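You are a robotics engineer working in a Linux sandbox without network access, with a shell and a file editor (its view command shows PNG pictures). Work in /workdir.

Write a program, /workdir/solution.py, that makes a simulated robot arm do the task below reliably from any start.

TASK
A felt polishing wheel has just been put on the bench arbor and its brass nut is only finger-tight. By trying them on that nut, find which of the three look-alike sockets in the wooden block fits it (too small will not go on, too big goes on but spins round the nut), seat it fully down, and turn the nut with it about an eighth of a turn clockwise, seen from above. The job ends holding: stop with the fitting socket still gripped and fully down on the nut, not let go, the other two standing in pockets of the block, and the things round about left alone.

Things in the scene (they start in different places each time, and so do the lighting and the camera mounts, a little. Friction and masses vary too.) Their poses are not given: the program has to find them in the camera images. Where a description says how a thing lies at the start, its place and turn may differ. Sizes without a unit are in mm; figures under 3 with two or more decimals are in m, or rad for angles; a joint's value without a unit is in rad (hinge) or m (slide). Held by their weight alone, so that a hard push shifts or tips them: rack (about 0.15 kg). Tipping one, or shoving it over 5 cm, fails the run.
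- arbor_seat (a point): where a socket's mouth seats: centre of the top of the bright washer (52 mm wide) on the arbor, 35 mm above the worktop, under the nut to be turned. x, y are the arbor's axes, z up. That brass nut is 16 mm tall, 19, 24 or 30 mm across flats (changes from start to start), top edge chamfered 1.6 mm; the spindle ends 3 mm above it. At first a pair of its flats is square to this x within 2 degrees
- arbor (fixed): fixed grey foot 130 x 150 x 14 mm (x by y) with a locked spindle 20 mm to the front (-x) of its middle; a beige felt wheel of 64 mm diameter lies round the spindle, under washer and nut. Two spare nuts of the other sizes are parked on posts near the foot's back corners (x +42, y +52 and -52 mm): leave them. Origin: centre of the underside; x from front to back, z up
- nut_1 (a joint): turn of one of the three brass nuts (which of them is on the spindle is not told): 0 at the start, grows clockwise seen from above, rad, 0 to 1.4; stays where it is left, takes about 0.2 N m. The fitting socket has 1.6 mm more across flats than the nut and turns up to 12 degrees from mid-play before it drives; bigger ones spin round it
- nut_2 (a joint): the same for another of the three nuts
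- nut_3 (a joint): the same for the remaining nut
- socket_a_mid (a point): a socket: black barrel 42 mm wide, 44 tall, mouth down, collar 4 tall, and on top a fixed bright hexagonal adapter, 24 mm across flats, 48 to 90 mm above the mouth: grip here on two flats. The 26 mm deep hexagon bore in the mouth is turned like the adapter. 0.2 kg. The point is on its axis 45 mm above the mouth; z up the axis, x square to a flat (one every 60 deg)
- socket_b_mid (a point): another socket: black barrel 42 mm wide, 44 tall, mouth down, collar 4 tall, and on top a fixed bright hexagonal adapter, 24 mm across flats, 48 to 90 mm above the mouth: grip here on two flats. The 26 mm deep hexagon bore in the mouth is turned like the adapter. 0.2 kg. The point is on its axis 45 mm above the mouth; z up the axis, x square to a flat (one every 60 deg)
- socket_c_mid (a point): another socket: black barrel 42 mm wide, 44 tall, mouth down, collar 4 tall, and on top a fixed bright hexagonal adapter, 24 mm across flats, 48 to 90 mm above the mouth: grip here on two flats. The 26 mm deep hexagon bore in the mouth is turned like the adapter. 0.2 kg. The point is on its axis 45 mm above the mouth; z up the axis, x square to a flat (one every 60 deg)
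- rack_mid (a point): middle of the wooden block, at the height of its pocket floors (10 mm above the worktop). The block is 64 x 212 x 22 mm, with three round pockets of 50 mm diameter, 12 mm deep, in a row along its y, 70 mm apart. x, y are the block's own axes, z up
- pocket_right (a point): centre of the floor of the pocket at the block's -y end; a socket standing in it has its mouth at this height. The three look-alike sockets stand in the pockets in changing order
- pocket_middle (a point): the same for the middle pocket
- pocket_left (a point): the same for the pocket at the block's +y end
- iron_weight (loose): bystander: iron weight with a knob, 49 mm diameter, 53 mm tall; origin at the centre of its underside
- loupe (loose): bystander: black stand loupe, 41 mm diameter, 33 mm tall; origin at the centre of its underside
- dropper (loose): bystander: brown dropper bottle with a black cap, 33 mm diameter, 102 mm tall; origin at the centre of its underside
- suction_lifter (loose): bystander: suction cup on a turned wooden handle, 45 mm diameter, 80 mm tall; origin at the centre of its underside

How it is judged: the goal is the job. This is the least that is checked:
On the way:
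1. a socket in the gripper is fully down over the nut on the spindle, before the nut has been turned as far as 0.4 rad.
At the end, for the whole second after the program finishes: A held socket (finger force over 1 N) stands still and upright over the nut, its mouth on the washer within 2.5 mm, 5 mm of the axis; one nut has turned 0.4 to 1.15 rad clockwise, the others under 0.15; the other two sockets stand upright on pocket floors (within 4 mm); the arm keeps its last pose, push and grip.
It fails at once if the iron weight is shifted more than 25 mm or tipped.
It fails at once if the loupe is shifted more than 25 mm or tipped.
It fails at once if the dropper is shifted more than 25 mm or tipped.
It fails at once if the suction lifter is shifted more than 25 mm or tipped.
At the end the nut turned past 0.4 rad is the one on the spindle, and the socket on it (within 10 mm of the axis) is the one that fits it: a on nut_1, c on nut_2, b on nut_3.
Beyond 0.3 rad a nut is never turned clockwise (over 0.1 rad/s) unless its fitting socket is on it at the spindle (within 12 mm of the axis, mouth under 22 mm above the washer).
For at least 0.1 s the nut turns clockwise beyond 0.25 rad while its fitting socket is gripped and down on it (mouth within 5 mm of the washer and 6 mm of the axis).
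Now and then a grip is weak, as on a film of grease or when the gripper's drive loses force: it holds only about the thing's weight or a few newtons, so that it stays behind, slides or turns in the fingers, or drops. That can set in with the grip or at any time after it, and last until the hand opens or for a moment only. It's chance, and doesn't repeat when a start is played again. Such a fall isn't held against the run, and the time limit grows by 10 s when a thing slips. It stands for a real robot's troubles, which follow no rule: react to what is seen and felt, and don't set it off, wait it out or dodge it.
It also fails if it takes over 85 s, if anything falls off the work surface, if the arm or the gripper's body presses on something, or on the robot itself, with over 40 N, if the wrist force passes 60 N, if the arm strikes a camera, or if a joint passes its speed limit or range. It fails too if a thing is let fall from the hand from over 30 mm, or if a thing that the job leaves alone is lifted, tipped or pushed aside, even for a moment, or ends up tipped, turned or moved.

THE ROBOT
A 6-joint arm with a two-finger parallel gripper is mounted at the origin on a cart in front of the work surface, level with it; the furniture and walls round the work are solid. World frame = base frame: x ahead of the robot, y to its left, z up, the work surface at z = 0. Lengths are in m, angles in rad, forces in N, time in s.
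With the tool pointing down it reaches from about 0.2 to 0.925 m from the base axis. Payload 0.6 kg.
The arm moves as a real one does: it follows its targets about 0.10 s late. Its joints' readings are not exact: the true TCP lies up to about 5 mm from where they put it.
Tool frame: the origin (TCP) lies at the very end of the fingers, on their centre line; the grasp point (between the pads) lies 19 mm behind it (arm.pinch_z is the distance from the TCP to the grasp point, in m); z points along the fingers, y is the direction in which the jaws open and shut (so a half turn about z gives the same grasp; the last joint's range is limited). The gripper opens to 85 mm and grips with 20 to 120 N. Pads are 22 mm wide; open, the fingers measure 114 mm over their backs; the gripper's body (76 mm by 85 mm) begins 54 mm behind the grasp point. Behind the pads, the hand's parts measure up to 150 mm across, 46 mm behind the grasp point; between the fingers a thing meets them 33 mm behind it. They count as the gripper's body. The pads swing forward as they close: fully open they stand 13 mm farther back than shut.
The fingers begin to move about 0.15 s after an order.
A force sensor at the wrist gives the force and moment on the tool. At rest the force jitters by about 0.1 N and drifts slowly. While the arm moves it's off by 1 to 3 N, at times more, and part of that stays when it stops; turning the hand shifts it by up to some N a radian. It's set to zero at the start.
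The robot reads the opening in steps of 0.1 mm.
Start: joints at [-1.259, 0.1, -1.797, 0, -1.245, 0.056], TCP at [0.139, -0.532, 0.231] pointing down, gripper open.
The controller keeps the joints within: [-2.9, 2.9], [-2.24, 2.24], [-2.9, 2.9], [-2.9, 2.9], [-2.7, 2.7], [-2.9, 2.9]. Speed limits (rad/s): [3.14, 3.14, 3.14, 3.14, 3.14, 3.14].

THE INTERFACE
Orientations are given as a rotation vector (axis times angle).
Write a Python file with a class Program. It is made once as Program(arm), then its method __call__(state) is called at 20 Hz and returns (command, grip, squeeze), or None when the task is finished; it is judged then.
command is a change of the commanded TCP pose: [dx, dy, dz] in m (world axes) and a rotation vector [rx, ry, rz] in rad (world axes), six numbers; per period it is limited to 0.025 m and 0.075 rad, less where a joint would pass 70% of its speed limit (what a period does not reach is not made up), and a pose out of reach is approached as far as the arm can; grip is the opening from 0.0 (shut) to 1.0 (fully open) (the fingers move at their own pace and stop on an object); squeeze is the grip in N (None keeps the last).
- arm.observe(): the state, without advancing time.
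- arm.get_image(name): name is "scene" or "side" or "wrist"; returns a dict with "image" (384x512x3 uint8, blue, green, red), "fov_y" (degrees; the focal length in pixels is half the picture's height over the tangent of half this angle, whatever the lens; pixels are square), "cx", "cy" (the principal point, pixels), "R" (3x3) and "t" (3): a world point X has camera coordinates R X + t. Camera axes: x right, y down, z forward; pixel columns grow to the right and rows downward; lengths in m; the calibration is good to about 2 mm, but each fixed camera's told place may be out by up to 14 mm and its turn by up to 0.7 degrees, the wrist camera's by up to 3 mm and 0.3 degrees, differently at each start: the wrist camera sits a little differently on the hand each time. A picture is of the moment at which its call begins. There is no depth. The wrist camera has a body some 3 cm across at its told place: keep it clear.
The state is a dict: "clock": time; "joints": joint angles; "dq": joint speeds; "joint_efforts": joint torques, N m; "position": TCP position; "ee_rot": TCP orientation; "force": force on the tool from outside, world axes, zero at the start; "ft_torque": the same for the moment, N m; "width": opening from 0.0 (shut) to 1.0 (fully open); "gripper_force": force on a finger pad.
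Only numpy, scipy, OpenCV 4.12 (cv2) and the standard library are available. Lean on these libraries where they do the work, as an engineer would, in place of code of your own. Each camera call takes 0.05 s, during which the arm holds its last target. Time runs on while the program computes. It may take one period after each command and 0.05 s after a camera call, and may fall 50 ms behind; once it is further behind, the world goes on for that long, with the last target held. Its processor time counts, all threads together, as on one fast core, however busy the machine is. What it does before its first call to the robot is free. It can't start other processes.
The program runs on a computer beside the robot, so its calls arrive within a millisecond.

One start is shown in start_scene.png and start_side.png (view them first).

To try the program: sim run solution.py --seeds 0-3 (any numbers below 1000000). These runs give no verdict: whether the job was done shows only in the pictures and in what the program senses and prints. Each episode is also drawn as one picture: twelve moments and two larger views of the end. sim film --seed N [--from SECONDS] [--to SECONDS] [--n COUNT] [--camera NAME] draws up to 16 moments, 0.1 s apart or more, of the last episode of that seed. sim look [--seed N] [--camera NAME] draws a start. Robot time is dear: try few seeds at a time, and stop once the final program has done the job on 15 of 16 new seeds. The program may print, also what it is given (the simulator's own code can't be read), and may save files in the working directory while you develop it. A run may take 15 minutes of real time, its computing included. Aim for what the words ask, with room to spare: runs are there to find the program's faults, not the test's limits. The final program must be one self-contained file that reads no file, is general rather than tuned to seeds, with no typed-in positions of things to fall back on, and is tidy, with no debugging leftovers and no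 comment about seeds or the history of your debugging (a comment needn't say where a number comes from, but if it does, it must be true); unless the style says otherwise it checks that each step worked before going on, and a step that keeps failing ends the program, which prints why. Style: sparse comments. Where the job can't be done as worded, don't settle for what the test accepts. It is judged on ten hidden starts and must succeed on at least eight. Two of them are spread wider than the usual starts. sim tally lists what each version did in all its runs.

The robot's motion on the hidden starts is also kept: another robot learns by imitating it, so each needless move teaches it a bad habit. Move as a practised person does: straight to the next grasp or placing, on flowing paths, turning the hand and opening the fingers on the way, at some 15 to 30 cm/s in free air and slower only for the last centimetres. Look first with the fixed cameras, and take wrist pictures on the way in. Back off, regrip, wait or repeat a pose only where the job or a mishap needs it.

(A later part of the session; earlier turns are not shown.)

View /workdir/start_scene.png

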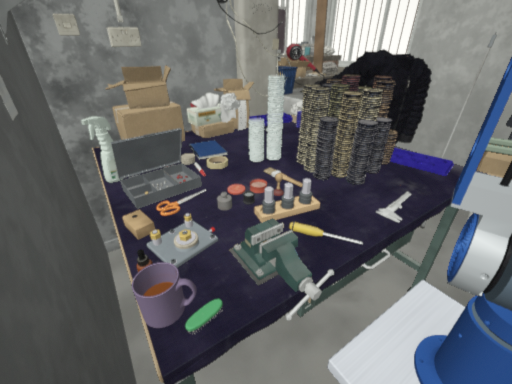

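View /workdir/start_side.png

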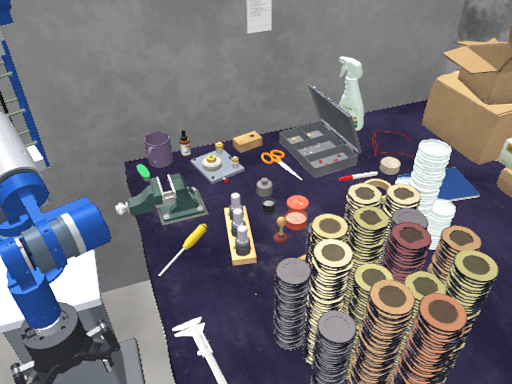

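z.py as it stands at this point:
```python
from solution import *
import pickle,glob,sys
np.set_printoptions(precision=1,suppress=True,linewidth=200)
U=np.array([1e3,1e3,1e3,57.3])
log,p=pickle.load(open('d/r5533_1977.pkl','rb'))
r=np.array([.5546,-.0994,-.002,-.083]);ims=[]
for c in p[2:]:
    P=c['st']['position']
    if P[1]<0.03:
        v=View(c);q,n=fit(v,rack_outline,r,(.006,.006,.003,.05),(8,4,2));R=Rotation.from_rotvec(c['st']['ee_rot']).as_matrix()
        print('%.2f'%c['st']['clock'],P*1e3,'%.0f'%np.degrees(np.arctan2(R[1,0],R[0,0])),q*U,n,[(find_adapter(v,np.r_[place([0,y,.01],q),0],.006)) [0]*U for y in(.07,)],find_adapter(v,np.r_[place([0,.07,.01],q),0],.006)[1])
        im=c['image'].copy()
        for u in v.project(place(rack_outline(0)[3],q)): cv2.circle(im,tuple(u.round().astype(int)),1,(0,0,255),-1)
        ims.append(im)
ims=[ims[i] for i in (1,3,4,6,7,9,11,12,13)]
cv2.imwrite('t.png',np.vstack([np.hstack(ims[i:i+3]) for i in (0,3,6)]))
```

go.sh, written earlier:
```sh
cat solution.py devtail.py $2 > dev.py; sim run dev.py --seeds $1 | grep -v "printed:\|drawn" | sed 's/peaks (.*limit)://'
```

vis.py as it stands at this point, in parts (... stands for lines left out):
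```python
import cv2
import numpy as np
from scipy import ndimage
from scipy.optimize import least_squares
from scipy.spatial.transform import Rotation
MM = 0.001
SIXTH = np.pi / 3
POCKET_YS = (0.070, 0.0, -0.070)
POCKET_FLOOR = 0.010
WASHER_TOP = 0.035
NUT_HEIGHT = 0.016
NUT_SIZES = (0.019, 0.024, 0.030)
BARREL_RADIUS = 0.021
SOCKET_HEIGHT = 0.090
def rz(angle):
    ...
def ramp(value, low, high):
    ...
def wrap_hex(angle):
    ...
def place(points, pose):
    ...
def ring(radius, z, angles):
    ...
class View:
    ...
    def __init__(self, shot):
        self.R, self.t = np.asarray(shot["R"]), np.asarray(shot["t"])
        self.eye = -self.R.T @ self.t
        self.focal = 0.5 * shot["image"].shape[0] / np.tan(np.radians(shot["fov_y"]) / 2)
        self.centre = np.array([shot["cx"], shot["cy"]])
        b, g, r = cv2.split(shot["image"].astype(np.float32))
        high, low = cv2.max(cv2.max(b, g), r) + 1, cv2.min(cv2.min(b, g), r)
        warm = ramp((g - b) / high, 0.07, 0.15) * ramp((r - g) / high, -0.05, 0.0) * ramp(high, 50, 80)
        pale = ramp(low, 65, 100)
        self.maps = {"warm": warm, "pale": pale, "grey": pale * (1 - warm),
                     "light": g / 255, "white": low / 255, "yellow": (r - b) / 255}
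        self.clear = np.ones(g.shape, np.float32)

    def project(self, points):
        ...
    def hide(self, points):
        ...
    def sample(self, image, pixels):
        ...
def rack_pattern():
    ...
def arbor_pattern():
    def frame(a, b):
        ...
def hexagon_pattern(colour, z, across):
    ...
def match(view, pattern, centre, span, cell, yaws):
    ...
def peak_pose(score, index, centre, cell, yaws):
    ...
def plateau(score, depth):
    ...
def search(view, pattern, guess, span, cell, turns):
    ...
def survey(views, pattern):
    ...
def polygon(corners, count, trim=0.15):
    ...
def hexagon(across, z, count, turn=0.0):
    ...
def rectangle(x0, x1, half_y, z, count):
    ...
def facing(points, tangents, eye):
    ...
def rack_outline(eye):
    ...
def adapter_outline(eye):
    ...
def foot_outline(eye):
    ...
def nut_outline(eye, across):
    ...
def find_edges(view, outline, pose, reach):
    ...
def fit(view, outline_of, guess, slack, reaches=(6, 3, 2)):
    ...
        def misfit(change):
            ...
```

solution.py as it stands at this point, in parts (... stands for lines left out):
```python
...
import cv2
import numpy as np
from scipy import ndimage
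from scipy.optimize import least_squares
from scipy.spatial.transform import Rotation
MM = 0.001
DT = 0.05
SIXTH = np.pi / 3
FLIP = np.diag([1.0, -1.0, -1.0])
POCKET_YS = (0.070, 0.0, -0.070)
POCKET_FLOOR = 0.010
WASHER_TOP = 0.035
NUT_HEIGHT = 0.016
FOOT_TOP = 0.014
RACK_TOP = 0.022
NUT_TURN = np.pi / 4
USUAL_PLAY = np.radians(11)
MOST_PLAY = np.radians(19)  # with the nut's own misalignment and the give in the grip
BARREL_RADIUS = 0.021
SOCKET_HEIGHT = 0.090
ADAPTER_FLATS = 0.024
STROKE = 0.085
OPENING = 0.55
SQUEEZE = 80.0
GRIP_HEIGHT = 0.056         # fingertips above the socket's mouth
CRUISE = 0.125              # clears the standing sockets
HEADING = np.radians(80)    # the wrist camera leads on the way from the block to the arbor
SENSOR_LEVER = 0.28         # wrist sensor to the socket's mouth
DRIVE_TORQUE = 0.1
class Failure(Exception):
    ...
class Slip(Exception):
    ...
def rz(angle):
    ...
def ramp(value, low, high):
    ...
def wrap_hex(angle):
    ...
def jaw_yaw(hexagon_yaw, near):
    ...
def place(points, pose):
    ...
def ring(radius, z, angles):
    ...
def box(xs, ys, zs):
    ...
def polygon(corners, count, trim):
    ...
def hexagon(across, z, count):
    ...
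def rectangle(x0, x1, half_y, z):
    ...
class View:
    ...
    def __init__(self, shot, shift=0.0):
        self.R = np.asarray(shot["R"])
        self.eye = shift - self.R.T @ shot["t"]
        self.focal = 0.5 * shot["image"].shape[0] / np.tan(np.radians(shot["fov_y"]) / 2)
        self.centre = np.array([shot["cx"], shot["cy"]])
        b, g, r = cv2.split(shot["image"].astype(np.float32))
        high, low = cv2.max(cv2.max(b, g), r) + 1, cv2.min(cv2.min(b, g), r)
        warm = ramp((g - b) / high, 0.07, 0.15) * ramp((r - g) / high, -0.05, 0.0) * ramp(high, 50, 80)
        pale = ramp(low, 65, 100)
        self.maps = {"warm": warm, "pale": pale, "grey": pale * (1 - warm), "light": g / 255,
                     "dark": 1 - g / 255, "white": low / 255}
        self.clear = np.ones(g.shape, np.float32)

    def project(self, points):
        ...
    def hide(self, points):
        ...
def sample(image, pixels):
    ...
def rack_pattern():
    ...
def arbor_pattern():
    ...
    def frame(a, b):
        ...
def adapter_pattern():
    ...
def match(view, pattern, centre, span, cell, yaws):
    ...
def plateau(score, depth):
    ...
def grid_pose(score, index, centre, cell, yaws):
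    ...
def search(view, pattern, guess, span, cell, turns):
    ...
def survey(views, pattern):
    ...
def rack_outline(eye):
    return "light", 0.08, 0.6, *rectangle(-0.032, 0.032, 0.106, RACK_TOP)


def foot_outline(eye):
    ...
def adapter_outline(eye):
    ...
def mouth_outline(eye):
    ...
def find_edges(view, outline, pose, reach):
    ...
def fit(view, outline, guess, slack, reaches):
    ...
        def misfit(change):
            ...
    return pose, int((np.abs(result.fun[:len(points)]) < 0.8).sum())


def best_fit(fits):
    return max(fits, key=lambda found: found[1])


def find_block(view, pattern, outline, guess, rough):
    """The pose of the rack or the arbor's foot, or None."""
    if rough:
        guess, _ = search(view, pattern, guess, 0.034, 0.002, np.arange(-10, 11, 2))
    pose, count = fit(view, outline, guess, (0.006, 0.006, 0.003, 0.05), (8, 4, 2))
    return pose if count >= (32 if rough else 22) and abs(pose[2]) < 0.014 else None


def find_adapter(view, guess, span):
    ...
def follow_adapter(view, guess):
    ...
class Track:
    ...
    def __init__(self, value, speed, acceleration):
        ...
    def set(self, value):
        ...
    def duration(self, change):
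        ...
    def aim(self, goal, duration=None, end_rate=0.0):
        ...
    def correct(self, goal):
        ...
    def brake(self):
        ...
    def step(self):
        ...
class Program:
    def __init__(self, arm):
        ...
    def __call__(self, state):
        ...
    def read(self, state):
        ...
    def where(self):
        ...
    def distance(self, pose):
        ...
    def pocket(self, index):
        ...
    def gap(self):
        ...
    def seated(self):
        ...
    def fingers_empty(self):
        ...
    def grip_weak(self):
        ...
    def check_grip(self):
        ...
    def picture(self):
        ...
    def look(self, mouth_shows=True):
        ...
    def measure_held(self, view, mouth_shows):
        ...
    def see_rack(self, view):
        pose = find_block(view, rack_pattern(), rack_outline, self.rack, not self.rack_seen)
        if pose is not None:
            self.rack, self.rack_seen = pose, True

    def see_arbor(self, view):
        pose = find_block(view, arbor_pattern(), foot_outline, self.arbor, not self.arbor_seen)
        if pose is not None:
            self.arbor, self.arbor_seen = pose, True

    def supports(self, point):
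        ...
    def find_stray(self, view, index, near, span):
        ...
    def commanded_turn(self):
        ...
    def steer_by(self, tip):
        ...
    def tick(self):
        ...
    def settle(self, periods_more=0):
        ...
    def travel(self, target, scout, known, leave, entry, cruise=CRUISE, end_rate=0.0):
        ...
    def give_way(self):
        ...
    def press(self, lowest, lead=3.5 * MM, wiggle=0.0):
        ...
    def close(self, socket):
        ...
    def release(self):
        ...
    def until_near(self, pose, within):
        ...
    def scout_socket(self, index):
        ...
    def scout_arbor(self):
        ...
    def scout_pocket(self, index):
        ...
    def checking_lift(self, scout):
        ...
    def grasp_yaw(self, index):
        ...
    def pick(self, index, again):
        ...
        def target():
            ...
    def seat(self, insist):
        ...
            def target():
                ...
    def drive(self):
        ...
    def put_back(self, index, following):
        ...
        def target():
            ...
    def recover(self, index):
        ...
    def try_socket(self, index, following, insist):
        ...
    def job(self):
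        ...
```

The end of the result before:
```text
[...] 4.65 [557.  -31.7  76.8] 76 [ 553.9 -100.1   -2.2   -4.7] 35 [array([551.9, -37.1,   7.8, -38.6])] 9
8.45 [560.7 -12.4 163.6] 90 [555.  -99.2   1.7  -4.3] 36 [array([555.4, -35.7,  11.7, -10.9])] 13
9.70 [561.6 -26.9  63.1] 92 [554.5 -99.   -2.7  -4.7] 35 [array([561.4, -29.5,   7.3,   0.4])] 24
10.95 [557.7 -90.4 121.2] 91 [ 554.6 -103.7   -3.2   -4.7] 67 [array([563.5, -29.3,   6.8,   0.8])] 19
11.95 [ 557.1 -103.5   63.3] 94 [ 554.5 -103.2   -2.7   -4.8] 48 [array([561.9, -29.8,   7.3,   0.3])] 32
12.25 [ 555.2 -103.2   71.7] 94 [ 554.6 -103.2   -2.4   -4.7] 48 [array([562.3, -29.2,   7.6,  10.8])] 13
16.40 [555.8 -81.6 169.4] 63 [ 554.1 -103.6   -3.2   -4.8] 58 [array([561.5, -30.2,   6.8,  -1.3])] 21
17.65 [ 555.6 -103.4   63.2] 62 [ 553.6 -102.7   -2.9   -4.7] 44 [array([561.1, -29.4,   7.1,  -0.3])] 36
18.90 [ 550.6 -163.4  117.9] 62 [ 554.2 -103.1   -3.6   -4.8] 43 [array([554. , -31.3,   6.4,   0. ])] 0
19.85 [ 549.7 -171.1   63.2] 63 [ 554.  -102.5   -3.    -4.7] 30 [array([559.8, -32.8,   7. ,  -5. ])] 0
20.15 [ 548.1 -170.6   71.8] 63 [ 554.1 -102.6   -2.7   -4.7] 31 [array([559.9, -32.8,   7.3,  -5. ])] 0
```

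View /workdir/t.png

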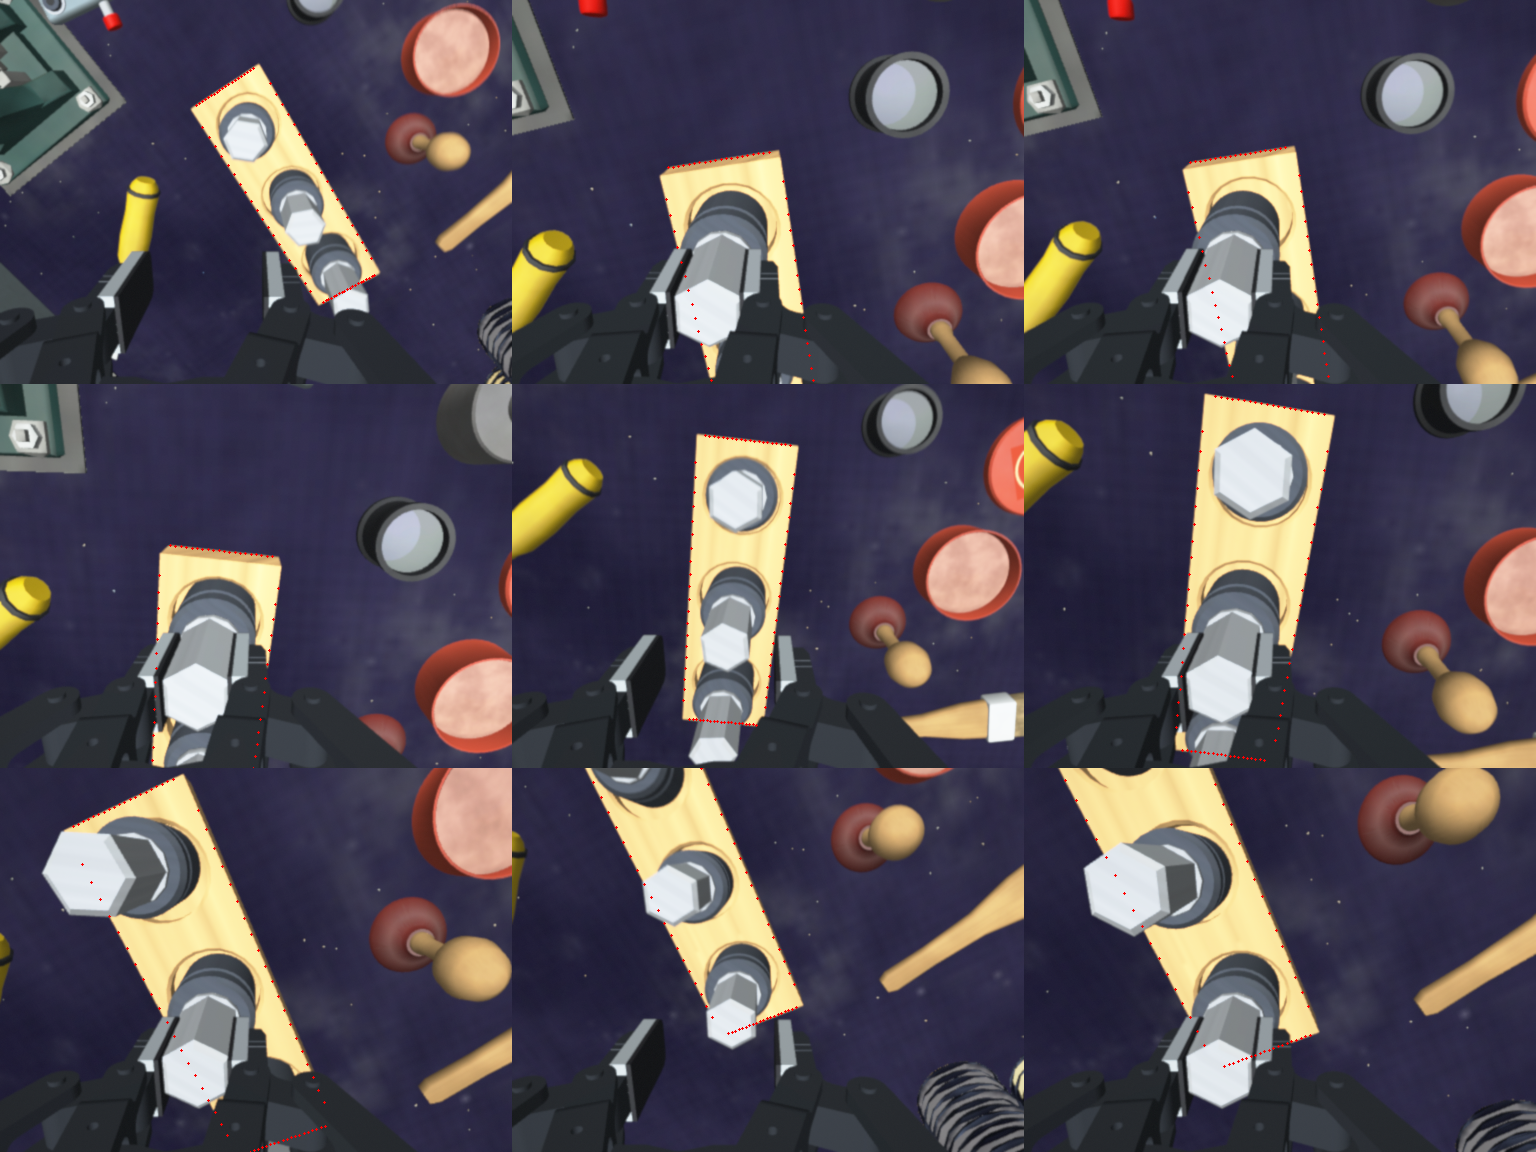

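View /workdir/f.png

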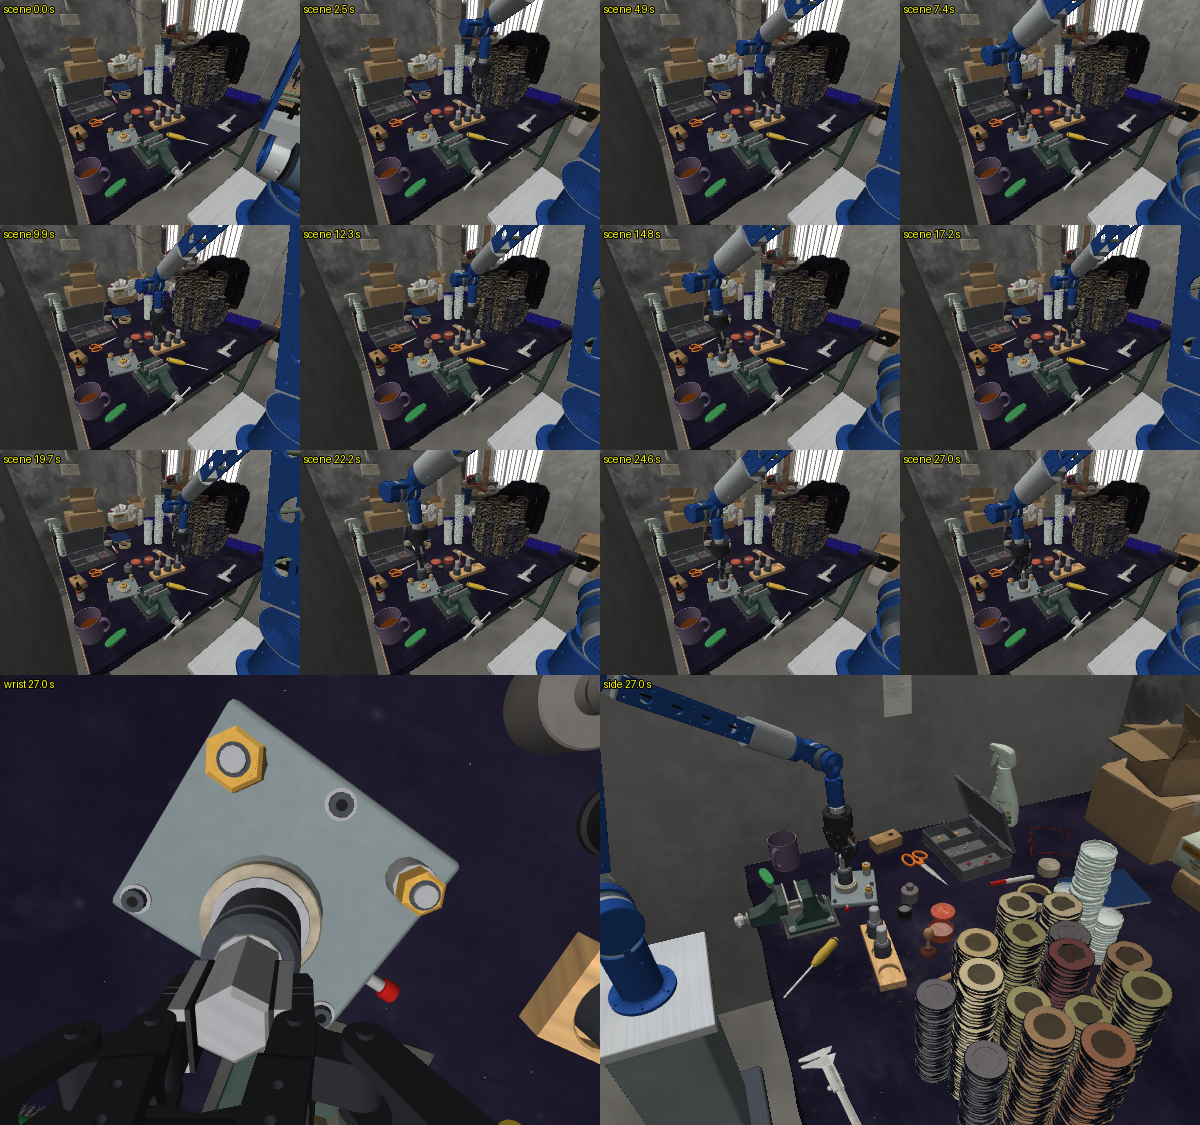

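```bash
cd /workdir; python3 - <<'E'
s=open('solution.py').read()
def rep(a,b):
    global s
    assert s.count(a)==1,(s.count(a),a); s=s.replace(a,b)
rep('''    return "light", 0.08, 0.6, *rectangle(-0.032, 0.032, 0.106, RACK_TOP)
''','''    points, directions = rectangle(-0.032, 0.032, 0.106, RACK_TOP)
    facing = (np.cross(directions, [0, 0, 1.0]) * (eye - points)).sum(1) > 0
    points[facing, 2] = 0
    return "yellow", 0.06, 0.6, points, directions
''')
rep('"white": low / 255}','"white": low / 255, "yellow": (r - b) / 255}')
open('solution.py','w').write(s)
E
cat > z.py <<'E'
from solution import *
import pickle,glob,sys
np.set_printoptions(precision=1,suppress=True,linewidth=200)
U=np.array([1e3,1e3,1e3,57.3])
for f in sorted(glob.glob('d/r*')):
  log,p=pickle.load(open(f,'rb'));print(f)
  r=survey([View(c) for c in p[:2]],rack_pattern())[0];r=find_block(View(p[2]),rack_pattern(),rack_outline,r,True)
  for c in p[2:]:
    P=c['st']['position']
    if P[1]<0.03:
        v=View(c);q,n=fit(v,rack_outline,r,(.006,.006,.003,.05),(8,4,2));R=Rotation.from_rotvec(c['st']['ee_rot']).as_matrix()
        print('%.2f'%c['st']['clock'],P*1e3,'%.0f'%np.degrees(np.arctan2(R[1,0],R[0,0])),q*U,n)
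E
python3 z.py
```

```text
d/r4869_1273.pkl
2.20 [ 445.1 -230.9  180.4] 43 [ 498.2 -241.6   -1.2  -13.7] 68
2.75 [ 509.  -177.4  150.4] 76 [ 498.2 -242.9   -0.   -13.7] 50
3.80 [ 516.4 -174.6   64.1] 87 [ 498.8 -242.8    0.4  -13.7] 29
4.15 [ 514.5 -174.1   77.8] 87 [ 498.8 -242.9    0.3  -13.6] 30
10.40 [ 522.4 -149.4  175.9] 54 [ 497.4 -242.6   -1.2  -13.7] 37
11.75 [ 515.7 -175.1   64. ] 55 [ 497.3 -242.6   -2.3  -13.6] 36
13.00 [ 500.8 -233.3  119.8] 55 [ 497.7 -241.6   -2.5  -13.7] 54
13.95 [ 498.8 -240.6   63.5] 55 [ 497.7 -241.4   -2.7  -13.7] 45
14.25 [ 497.1 -239.9   72. ] 55 [ 497.8 -241.5   -2.4  -13.7] 46
d/r5533_1977.pkl
2.60 [503.  -82.6 178.6] 47 [ 554.4 -101.8   -1.3   -4.6] 68
2.80 [522.5 -58.6 175.6] 54 [ 554.4 -102.3   -1.4   -4.6] 68
3.15 [550.9 -35.2 162.9] 66 [ 554.6 -103.2   -0.1   -4.6] 58
4.30 [559.2 -31.8  63.2] 76 [ 553.8 -103.4   -1.2   -4.7] 35
4.65 [557.  -31.7  76.8] 76 [ 553.8 -103.4   -0.8   -4.8] 34
8.45 [560.7 -12.4 163.6] 90 [ 554.4 -104.3   -2.8   -4.8] 37
9.70 [561.6 -26.9  63.1] 92 [ 554.1 -103.6   -1.4   -4.7] 31
10.95 [557.7 -90.4 121.2] 91 [ 554.6 -103.5   -2.1   -4.7] 67
11.95 [ 557.1 -103.5   63.3] 94 [ 554.5 -103.1   -2.    -4.8] 47
12.25 [ 555.2 -103.2   71.7] 94 [ 554.6 -103.2   -1.5   -4.8] 48
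16.40 [555.8 -81.6 169.4] 63 [ 553.7 -103.3   -2.5   -4.9] 56
17.65 [ 555.6 -103.4   63.2] 62 [ 553.4 -102.6   -2.9   -4.8] 41
18.90 [ 550.6 -163.4  117.9] 62 [ 553.2 -104.2   -5.5   -4.7] 44
19.85 [ 549.7 -171.1   63.2] 63 [ 553.8 -102.7   -2.9   -4.8] 25
20.15 [ 548.1 -170.6   71.8] 63 [ 552.8 -104.    -5.    -4.8] 26
d/r5721_2145.pkl
2.40 [ 529.2 -172.3  179. ] 46 [ 570.3 -183.7   -0.5  -14.5] 68
2.90 [ 582.  -122.7  171.1] 74 [ 569.3 -185.1   -0.3  -14.7] 54
4.15 [ 589.5 -116.9   64.7] 98 [ 569.3 -184.8    0.5  -14.5] 30
4.50 [ 587.6 -116.7   78.5] 98 [ 569.3 -184.8    0.6  -14.5] 31
9.25 [587.5 -96.7 169.6] 105 [ 569.  -185.1    1.3  -14.5] 37
10.55 [ 588.2 -115.7   64.7] 106 [ 569.1 -185.     0.4  -14.5] 36
11.80 [ 574.2 -175.9  122.8] 106 [ 569.4 -184.7   -0.3  -14.5] 58
12.80 [ 571.1 -184.7   64.1] 108 [ 569.5 -184.7   -0.6  -14.5] 48
13.10 [ 569.7 -184.4   72.8] 108 [ 569.5 -184.7   -0.4  -14.5] 49
d/r5821_2431.pkl
2.76 [533.9 -77.4 178.4] 48 [580.8 -80.1  -1.8  -6.4] 67
3.31 [583.4 -18.7 169.6] 78 [580.3 -82.9  -0.   -6.5] 52
4.56 [588.8 -14.1  63.8] 97 [580.5 -83.2  -0.2  -6.4] 31
4.91 [586.9 -14.   77.4] 97 [580.1 -83.5  -0.6  -5.9] 34
```

```bash
cd /workdir; python3 - <<'E'
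s=open('solution.py').read()
def rep(a,b):
    global s
    assert s.count(a)==1,(s.count(a),a); s=s.replace(a,b)
rep('"yellow", 0.06, 0.6,','"yellow", 0.06, 0.9,')
rep("(0.006, 0.006, 0.003, 0.05), (8, 4, 2))","(0.006, 0.006, 0.003 if rough else rise, 0.05), (8, 4, 2))")
rep("def find_block(view, pattern, outline, guess, rough):","def find_block(view, pattern, outline, guess, rough, rise):")
rep("self.rack, not self.rack_seen)","self.rack, not self.rack_seen, 0.0)")
rep("self.arbor, not self.arbor_seen)","self.arbor, not self.arbor_seen, 0.002)")
open('solution.py','w').write(s)
E
sh go.sh 4-11
```

```text
seed 4: ran (28.3 s)
   {'wrist_N': 17.1, 'joint_speed': 0.39}
    tag 5506_2206
    4.35 closed [554.5 -21.1   4.5] [ -0.7   0.  -56.8] yaw 102 w 22.7 [True, True, True] cam -1.0
    7.35 seat False gap 14.1 off [ 0.5 -1.1] [529.4 224.9  -5.2  16.2] tip [ -1.4   0.5 -56.9] lean 0.4
    10.20 release [555.6 -22.4   4.4] [ 1.  -0.3 -0.1]
    12.35 closed [553.7 -90.6   4.5] [  0.   -0.  -56.1] yaw 97 w 22.7 [True, True, True] cam -1.0
    15.50 seat False gap 15.3 off [ 1.4 -0. ] [529.4 224.9  -5.2  16.1] tip [ -0.5   0.4 -56.2] lean 0.3
    18.60 release [555.9 -91.3   4.3] [ 0.9 -0.5 -0.1]
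    20.80 closed [ 554.  -159.9    4.5] [ -0.1   0.  -56.1] yaw 91 w 22.7 [True, True, True] cam -1.0
    25.00 seat True gap -0.5 off [ 0.4 -0.5] [529.4 224.9  -5.3  16.1] tip [ -0.6   0.6 -56.2] lean 0.4
    26.95 drive True 0.97 gap -0.4 [-4, 2, 3, 4, 23, 23, 23, 23, 23, 22, 22, 22, 21]
    The nut is turned; holding the socket on it.
seed 5: ran (32.8 s)
   {'wrist_N': 16.26, 'joint_speed': 0.53}
    tag 5640_1207
    3.95 closed [560.9 -87.1   5.7] [ -0.2   0.  -56.5] yaw 53 w 22.7 [True, True, True] cam -0.2
    7.40 seat True gap -0.2 off [1.2 0.1] [609.6 118.8  -4.5  -7.7] tip [ -0.9   0.5 -56.6] lean 0.4
    8.40 drive False 0.44 gap -0.2 [1, 2, 2, 2, 2, 2, 2]
    11.20 release [561.1 -88.3   5.5] [ 1.1 -0.3 -0.2]
    13.40 closed [ 564.2 -158.2    5.7] [ -0.2  -0.1 -56.1] yaw 101 w 22.7 [True, True, True] cam -0.2
    13.60 WEAK 26.17640116601251 23.553161592505855
    13.70  held [  0.5   0.  -64.7] twist 0.4 pitch 0.0
    The grip gave way; taking the socket again.
    13.70 RECOVER [ 562.2 -157.1    5.8] 23.553161592505855
    The grip gave way; taking the socket again.
    14.00 RECOVER [ 563.9 -157.5   32.4] 15.56674473067916
    14.00 release [ 563.9 -157.5   32.4] [ 2.5  0.5 26.7]
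    14.55 found [ 563.6 -156.9    5.7   11.4]
    15.70 closed [ 563.6 -157.1    5.7] [ -0.2  -0.1 -55.9] yaw 101 w 22.7 [True, True, True] cam -0.2
    19.30 seat True gap -0.3 off [ 1.  -0.1] [609.6 118.8  -4.3  -7.7] tip [ -0.7   0.4 -56. ] lean 0.3
    20.30 drive False 0.44 gap -0.2 [-1, 2, 1, 2, 2, 2, 2]
    23.35 release [ 563.3 -157.3    5.6] [ 0.8 -0.5 -0.1]
    25.60 closed [ 564.3 -225.3    5.7] [ -0.3  -0.1 -56.1] yaw 92 w 22.7 [True, True, True] cam -0.2
    29.50 seat True gap -0.2 off [ 0.1 -0.3] [609.5 118.7  -4.4  -7.7] tip [ -0.8   0.5 -56.2] lean 0.4
    31.45 drive True 0.97 gap 0.0 [-4, 0, 1, 2, 3, 22, 23, 22, 22, 23, 21, 21, 19]
    The nut is turned; holding the socket on it.
seed 6: ran (10.67 s, 0.07 s of it while the program computed)
   {'wrist_N': 16.73, 'joint_speed': 0.24}
    tag 5133_1216
    3.92 closed [493.2 -72.2   9.4] [ -0.5   0.  -56.9] yaw 73 w 22.5 [True, True, False] cam 0.0
    7.37 seat True gap -0.0 off [-0.  -0.7] [581.2 112.6  -1.1  -4.4] tip [ -1.5   0.8 -57. ] lean 0.6
    9.32 drive True 0.97 gap -0.1 [0, 4, 5, 23, 22, 22, 24, 24, 26, 26, 27, 28, 28]
    The nut is turned; holding the socket on it.
seed 7: ran (10.85 s)
   {'wrist_N': 15.3, 'joint_speed': 0.3}
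    tag 5470_1754
    4.20 closed [572.1 -25.2   7.8] [ -0.3   0.  -56.7] yaw 81 w 22.6 [True, True, True] cam -1.8
    7.55 seat True gap -0.2 off [ 0.  -0.4] [606.2 168.5  -2.5  -9.5] tip [ -1.3   0.4 -56.9] lean 0.6
    9.50 drive True 0.97 gap -0.4 [-1, 2, 4, 5, 23, 22, 23, 23, 22, 23, 22, 22, 21]
    The nut is turned; holding the socket on it.
seed 8: ran (11.55 s)
   {'wrist_N': 15.67, 'joint_speed': 0.38}
    tag 5218_2397
    4.05 closed [ 501.3 -173.1    8.5] [ -1.2   0.  -56.8] yaw 109 w 22.6 [True, True, True] cam -1.9
    8.25 seat True gap 0.6 off [ 0.2 -0.4] [571.4 252.5  -2.5   9.6] tip [ -2.2   0.3 -56.8] lean 0.6
    10.20 drive True 0.97 gap 0.9 [0, 3, 4, 5, 21, 21, 21, 21, 20, 19, 18, 18, 17]
    The nut is turned; holding the socket on it.
seed 9: ran (10.9 s)
   {'wrist_N': 14.95, 'joint_speed': 0.41}
    tag 5318_1345
    4.25 closed [552.  -71.9   8.3] [ -0.1   0.  -56.7] yaw 106 w 22.5 [True, True, True] cam 0.4
    7.60 seat True gap 0.6 off [ 0.4 -0.5] [611.6 131.6  -2.5   9.3] tip [ -0.6   0.7 -56.7] lean 0.3
    9.55 drive True 0.97 gap 0.6 [1, 3, 4, 5, 23, 25, 24, 25, 25, 25, 25, 26, 26]
    The nut is turned; holding the socket on it.
seed 10: stopped at 4.82 s: the force at the wrist passed 60 N (4.82 s, 0.08 s of it while the program computed)
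   {'wrist_N': 65.07, 'joint_speed': 0.39}
    tag 5602_1335
    4.13 closed [ 552.9 -125.8    5.3] [ -1.5   0.  -56.8] yaw 95 w 22.7 [True, True, True] cam -2.9
    4.33 WEAK 18.234057836816646 23.553161592505855
    4.48  held [ -3.    0.1 -70.8] twist 0.6 pitch 0.0
    The grip gave way; taking the socket again.
    4.48 RECOVER [ 551.  -126.9    5.4] 23.688524590163933
    The grip gave way; taking the socket again.
    4.68 RECOVER [ 551.9 -127.    28.2] 16.243559718969554
    4.68 release [ 551.9 -127.    28.2] [-4.  -3.9 22.9]
seed 11: ran (10.85 s)
   {'wrist_N': 5.29, 'joint_speed': 0.4}
    tag 4991_2001
    4.00 closed [ 510.9 -185.2   11.6] [  1.4   0.  -56.7] yaw 106 w 22.3 [True, False, True] cam 1.7
    4.35  held [ -3.1   2.  -63.7] twist 0.3 pitch 0.0
    The grip gave way; taking the socket again.
    4.35 RECOVER [ 507.7 -189.6   18.4] 23.011709601873534
    6.35 release [ 507.9 -189.6    4.4] [-0.2 -4.2 -7.1]
    Stopped: the socket slipped from the fingers and is not seen standing upright
8 run
```

```bash
cd /workdir; cat > z.py <<'E'
from solution import *
import pickle,glob,sys
np.set_printoptions(precision=1,suppress=True,linewidth=200)
log,p=pickle.load(open(sys.argv[1],'rb'));t0,t1=map(float,sys.argv[2:4])
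for s in log[::int(sys.argv[4])]:
    if t0<s['clock']<t1: print('%.2f'%s['clock'],s['position']*1e3,s['cmd'][:3]*1e3,s['force'],'%.1f %.0f'%(s['width']*85,s['gripper_force']),s['tip']*1e3)
ims=[]
for c in p[2:]:
    if t0<c['st']['clock']<t1:
        im=c['image'].copy();cv2.putText(im,'%.2f'%c['st']['clock'],(5,20),0,.7,(0,0,255),2);ims.append(im)
ims=ims[:9]
while len(ims)%3: ims.append(ims[0]*0)
cv2.imwrite('t.png',np.vstack([np.hstack(ims[i:i+3]) for i in range(0,len(ims),3)]))
E
cp z.py show.py; python3 show.py d/r4991_2001.pkl 2 11 2 | sed -n 8,45p
```

View /workdir/t.png

```text
2.90 [ 510.8 -186.3  166. ] [ 510.7 -186.5  149.3] [1.2 2.6 1.5] 46.7 0 [0. 0. 0.]
3.00 [ 511.7 -186.4  156.1] [ 510.7 -186.5  133.6] [0.8 3.5 1. ] 46.7 0 [0. 0. 0.]
3.10 [ 511.5 -186.4  141.4] [ 510.7 -186.5  116.4] [1.3 1.1 1.8] 46.7 0 [0. 0. 0.]
3.20 [ 511.4 -186.3  124.5] [ 510.7 -186.5   99.4] [-0.3  1.5  0.1] 46.7 0 [0. 0. 0.]
3.30 [ 511.2 -186.3  107.2] [ 510.7 -186.5   84.5] [ 0.4  2.4 -1. ] 46.7 0 [0. 0. 0.]
3.40 [ 511.  -186.2   91.3] [ 510.7 -186.5   73.4] [ 0.4  3.2 -0.8] 46.7 0 [0. 0. 0.]
3.50 [ 510.8 -186.2   78.3] [ 510.7 -186.5   67.9] [0.5 2.  0.9] 46.7 0 [0. 0. 0.]
3.60 [ 510.5 -186.1   70.2] [ 510.7 -186.5   67.6] [ 0.3  1.9 -0.2] 46.7 0 [0. 0. 0.]
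3.70 [ 510.6 -186.1   68.1] [ 510.7 -186.5   67.6] [0.1 2.9 0.2] 46.7 0 [0. 0. 0.]
3.80 [ 510.9 -186.2   68.1] [ 510.7 -186.5   67.6] [ 0.5  2.5 -0.2] 40.9 0 [0. 0. 0.]
3.90 [ 510.9 -186.3   68.1] [ 510.7 -186.5   67.6] [-0.5  2.9  0.4] 26.1 0 [0. 0. 0.]
4.00 [ 511.2 -186.5   68.3] [ 510.7 -186.5   68.5] [0.9 2.7 1.6] 22.3 80 [  1.4   0.  -56.7]
4.15 [ 511.  -186.5   68.4] [ 510.7 -186.5   75.6] [ 0.5  2.2 -1.8] 22.3 80 [  1.4   0.  -56.7]
4.25 [ 509.1 -186.1   71.5] [ 510.7 -186.5   88.1] [-0.2  3.6 -3.2] 23.0 47 [  1.4   0.  -56.7]
4.35 [ 509.1 -186.1   82.1] [ 509.7 -186.3  102.9] [ 1.9  2.  -2.5] 23.0 45 [ -3.1   2.  -63.7]
4.50 [ 510.8 -186.7   99.9] [ 508.8 -186.   111.1] [ 0.5  1.7 -1.5] 23.0 45 [ -3.1   2.  -63.7]
4.60 [ 509.  -186.1  109. ] [ 508.8 -186.   112.2] [-0.7  3.4 -0.6] 23.0 45 [ -3.1   2.  -63.7]
4.70 [ 509.4 -186.2  113.1] [ 508.8 -186.   112.2] [ 0.4  2.4 -1.3] 23.0 45 [ -3.1   2.  -63.7]
4.85 [ 509.1 -186.1  113.1] [ 508.8 -186.   109.1] [ 0.9  2.5 -1.3] 23.0 45 [ -3.1   2.  -63.7]
4.95 [ 509.4 -186.2  111.7] [ 508.8 -186.   101.5] [ 1.   2.1 -1.4] 23.0 45 [ -3.1   2.  -63.7]
5.05 [ 509.6 -186.3  105.5] [ 508.8 -186.    92.1] [-0.2  1.6 -0.8] 23.0 45 [ -3.1   2.  -63.7]
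5.15 [ 509.  -186.1   96. ] [ 508.8 -186.    83.8] [-0.1  3.5 -0.5] 23.0 45 [ -3.1   2.  -63.7]
5.25 [ 508.5 -186.    86.6] [ 508.8 -186.    79.3] [ 0.4  2.1 -1.3] 23.0 45 [ -3.1   2.  -63.7]
5.35 [ 508.2 -185.9   80.3] [ 508.8 -186.    78.9] [ 0.4  3.1 -2.1] 23.0 45 [ -3.1   2.  -63.7]
5.45 [ 508.4 -185.9   79.2] [ 508.8 -186.    76.7] [ 0.4  2.6 -1. ] 23.0 45 [ -3.1   2.  -63.7]
5.55 [ 509.1 -186.2   78. ] [ 508.8 -186.    75.5] [ 0.6  2.9 -1.3] 23.0 45 [ -3.1   2.  -63.7]
5.65 [ 508.9 -186.1   76.5] [ 508.8 -186.    74. ] [ 0.4  2.8 -1.7] 23.0 45 [ -3.1   2.  -63.7]
5.75 [ 508.9 -186.1   75. ] [ 508.8 -186.    72.5] [ 0.3  2.  -1.1] 23.0 45 [ -3.1   2.  -63.7]
5.85 [ 508.9 -186.1   73.5] [ 508.8 -186.    71. ] [ 0.5  1.9 -1.2] 23.0 45 [ -3.1   2.  -63.7]
5.95 [ 508.8 -186.1   71.9] [ 508.8 -186.    69.4] [ 0.8  2.3 -1.4] 23.0 45 [ -3.1   2.  -63.7]
6.05 [ 508.8 -186.1   70.3] [ 508.8 -186.    67.8] [ 0.4  2.4 -1.5] 23.0 45 [ -3.1   2.  -63.7]
6.15 [ 508.8 -186.1   68.7] [ 508.8 -186.    67.3] [ 0.6  2.7 -0.9] 23.0 45 [ -3.1   2.  -63.7]
6.25 [ 508.9 -186.1   68.1] [ 508.8 -186.    67.3] [-0.1  3.2  5. ] 23.0 45 [ -3.1   2.  -63.7]
6.35 [ 508.9 -186.1   68.1] [ 508.8 -186.    66.9] [-0.8  3.2  5. ] 23.0 45 [0. 0. 0.]
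6.45 [ 509.  -186.1   68.1] [ 508.8 -186.    66.9] [-1.4  3.3  5.6] 23.0 45 [0. 0. 0.]
6.55 [ 509.2 -186.2   67.6] [ 508.8 -186.    66.9] [0.5 2.9 0.7] 29.0 0 [0. 0. 0.]
6.65 [ 509.  -186.2   67. ] [ 508.8 -186.    66.9] [0.3 3.  0.3] 43.7 0 [0. 0. 0.]
6.75 [ 509.  -186.2   67. ] [ 508.8 -186.    67.9] [0.1 2.9 0.5] 46.7 0 [0. 0. 0.]
```

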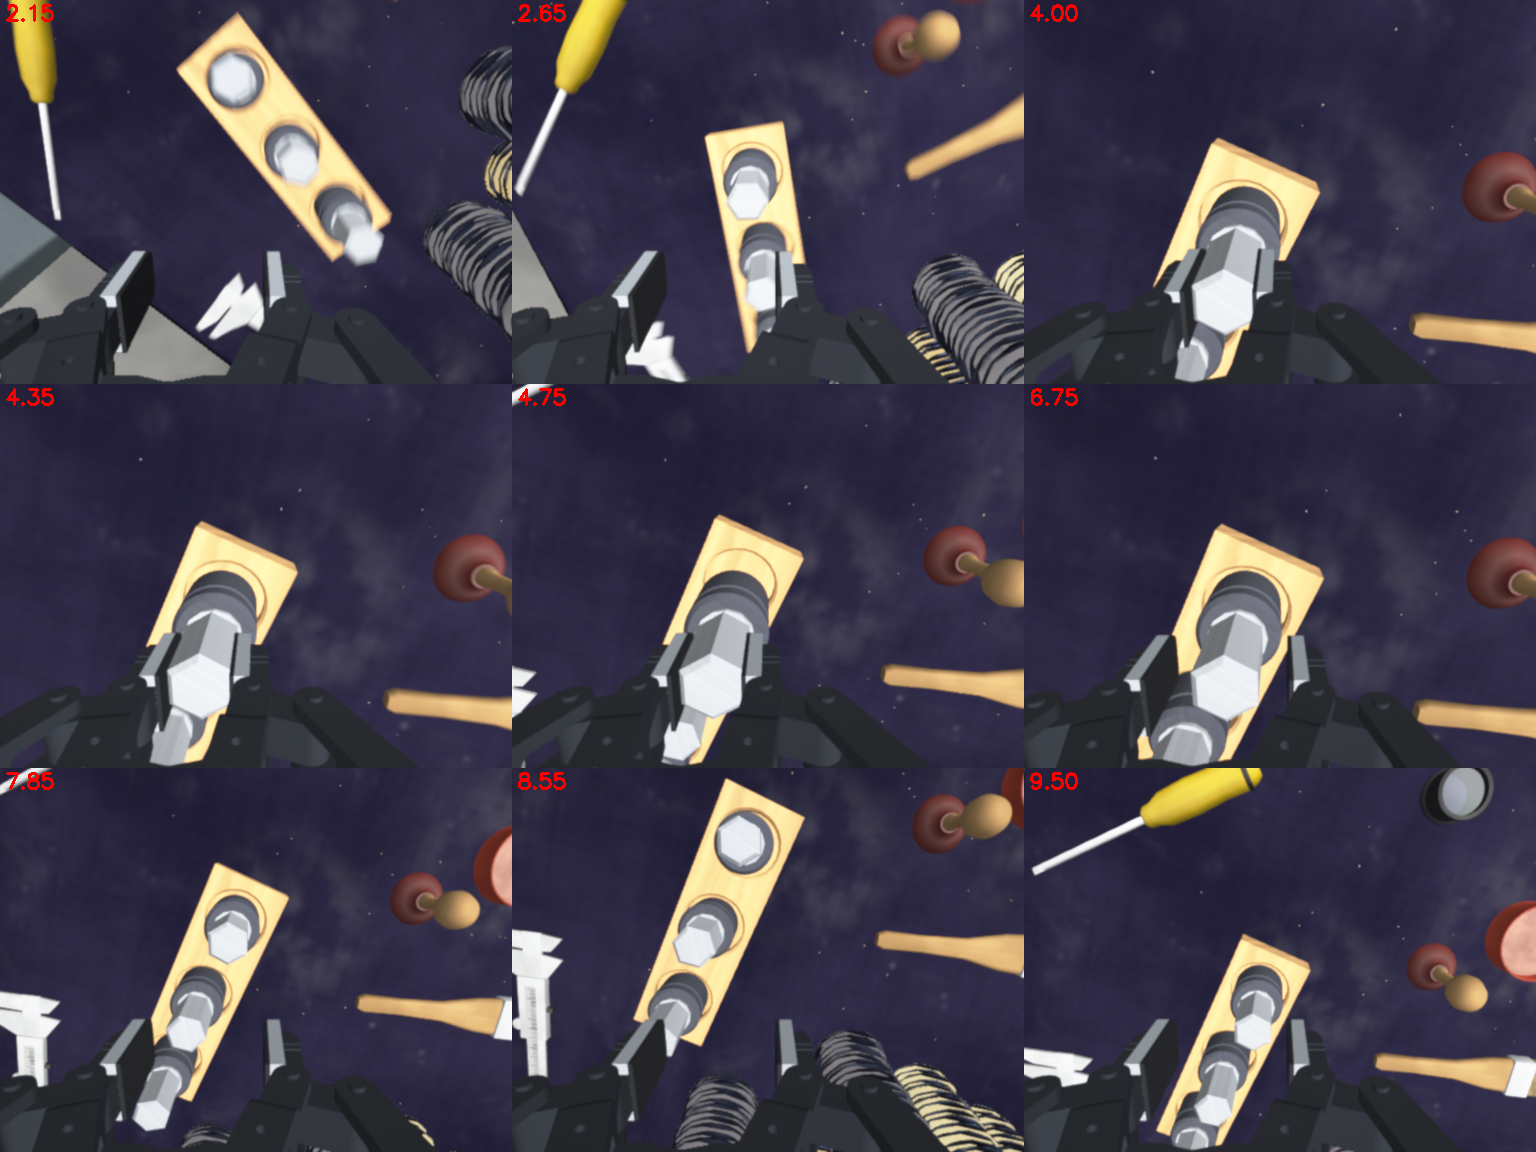

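```bash
cd /workdir; cat > z.py <<'E'
from solution import *
import pickle,glob,sys
np.set_printoptions(precision=1,suppress=True,linewidth=200)
ims=[]
for f in sorted(glob.glob('d/r*')):
    log,p=pickle.load(open(f,'rb'))
    cs=[c for c in p[2:] if c['held'] and c['st']['position'][1]>.08 and c['st']['position'][2]<.16]
    c=cs[0] if cs else [c for c in p if c['held']][0]
    st=c['st'];H=Rotation.from_rotvec(st['ee_rot']).as_matrix()@FLIP;v=View(c);yaw=np.arctan2(H[1,0],H[0,0])
    g=np.r_[st['position']+H@[0,0,-.0565],yaw+np.pi/2]
    q,n=fit(v,adapter_outline,g,(.005,.005,.003,.05),(12,4,2))
    a=yaw+np.linspace(-1,1,20)
    rs=[]
    pts,pix,nor=find_edges(v,lambda e:('white',.1,.25,ring(.0155,.048,a-q[3]),ring(1,0,a-q[3]+np.pi/2)),q,5)
    d=np.c_[(pix-v.centre)/v.focal,np.ones(len(pix))]@v.R;X=v.eye+d*((q[2]+.048-v.eye[2])/d[:,2])[:,None]
    print(f,(q[:3]-st['position'])@H*1e3,n,np.linalg.norm(X[:,:2]-q[:2],axis=1)*1e3)
    im=cv2.resize(c['image'][205:345,160:260],None,fx=4,fy=4,interpolation=cv2.INTER_CUBIC)
    for u in np.vstack([v.project(place(adapter_outline(0)[3],q)),pix]): cv2.circle(im,tuple(((u-[160,205]+.5)*4).astype(int)),1,(0,0,255),-1)
    ims.append(im)
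cv2.imwrite('t.png',np.vstack([np.hstack(ims[i:i+4]) for i in (0,4,8)]))
E
python3 z.py
```

View /workdir/t.png

```text
d/r4869_1273.pkl [ -0.6   0.2 -56.8] 30 [14.1 13.9 13.9 14.1 14.2 14.  14.  14.2 14.4 14.5 14.5 14.3 14.4 14.7 14.4 14.3 14.3 14.6 14.6 14.5]
d/r4991_2001.pkl [ -3.2  -0.  -63.4] 30 [14.8 14.6 14.6 14.8 15.  15.2 14.9 14.8 15.  14.8 14.6 14.2 14.4 14.5 14.3 14.2 14.2 14.4 14.4 14.3]
d/r5133_1216.pkl [ -0.4  -0.2 -56.7] 26 [13.8 13.5 13.5 13.7 13.8 13.6 13.6 13.6 13.9 14.  14.1 13.9 13.8 14.2 14.1 13.9 14.  14.2 14.4 14.3]
d/r5218_2397.pkl [ -5.7   4.1 -64.9] 20 [15.6 15.4 15.4 15.6 15.5 15.4 15.3 15.3 15.5 15.4 14.9 14.9 15.2 14.9 14.5 14.5 14.6 14.6 14.3 14.3]
d/r5318_1345.pkl [ -0.7  -0.1 -57.5] 22 [14.2 13.9 13.9 14.  14.2 14.  13.8 14.  14.  14.3 14.4 14.  14.2 14.4 14.3 14.2 14.1 14.3 14.5 14.4]
d/r5470_1754.pkl [ -3.1   3.1 -62. ] 19 [15.  14.7 14.6 14.7 14.8 14.5 14.4 14.4 14.7 14.8 14.5 14.3 14.4 14.5 14.3 14.2 14.2 14.4 14.4 14.3]
d/r5506_2206.pkl [ -0.6   1.1 -56.5] 23 [13.8 13.8 14.  14.  13.9 13.8 13.9 14.2 14.2 14.2 13.9 14.1 14.3 14.1 14.  14.  14.2 14.3 14.2]
d/r5533_1977.pkl [ -3.5   0.7 -57. ] 25 [14.  13.9 13.9 14.1 14.2 14.  14.  14.5 14.8 14.8 15.  14.5 14.8 14.7 14.4 14.3 14.3 14.5 14.3 14.3]
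d/r5640_1207.pkl [ -0.1   0.3 -56.3] 23 [13.5 13.6 13.6 13.8 13.8 13.6 13.6 13.7 14.1 14.1 13.7 13.7 13.8 14.  13.9 13.7 13.9 14.1 14.3]
d/r5721_2145.pkl [ -1.2   1.  -56.7] 23 [14.  13.8 13.8 13.9 14.1 13.9 13.9 13.9 14.2 14.2 14.2 14.1 14.1 14.4 14.3 14.2 14.2 14.4 14.5 14.3]
d/r5821_2431.pkl [ -1.1   2.9 -56.2] 25 [13.8 13.6 13.5 13.7 13.9 13.7 13.7 13.7 13.9 14.1 14.  13.9 13.9 14.2 14.  13.9 14.  14.2 14.4 14.4]
Traceback (most recent call last):
  File "/workdir/z.py", line 20, in <module>
    cv2.imwrite('t.png',np.vstack([np.hstack(ims[i:i+4]) for i in (0,4,8)]))
                        ~~~~~~~~~^^^^^^^^^^^^^^^^^^^^^^^^^^^^^^^^^^^^^^^^^^
ValueError: all the input array dimensions except for the concatenation axis must match exactly, but along dimension 1, the array at index 0 has size 1600 and the array at index 2 has size 1200
```

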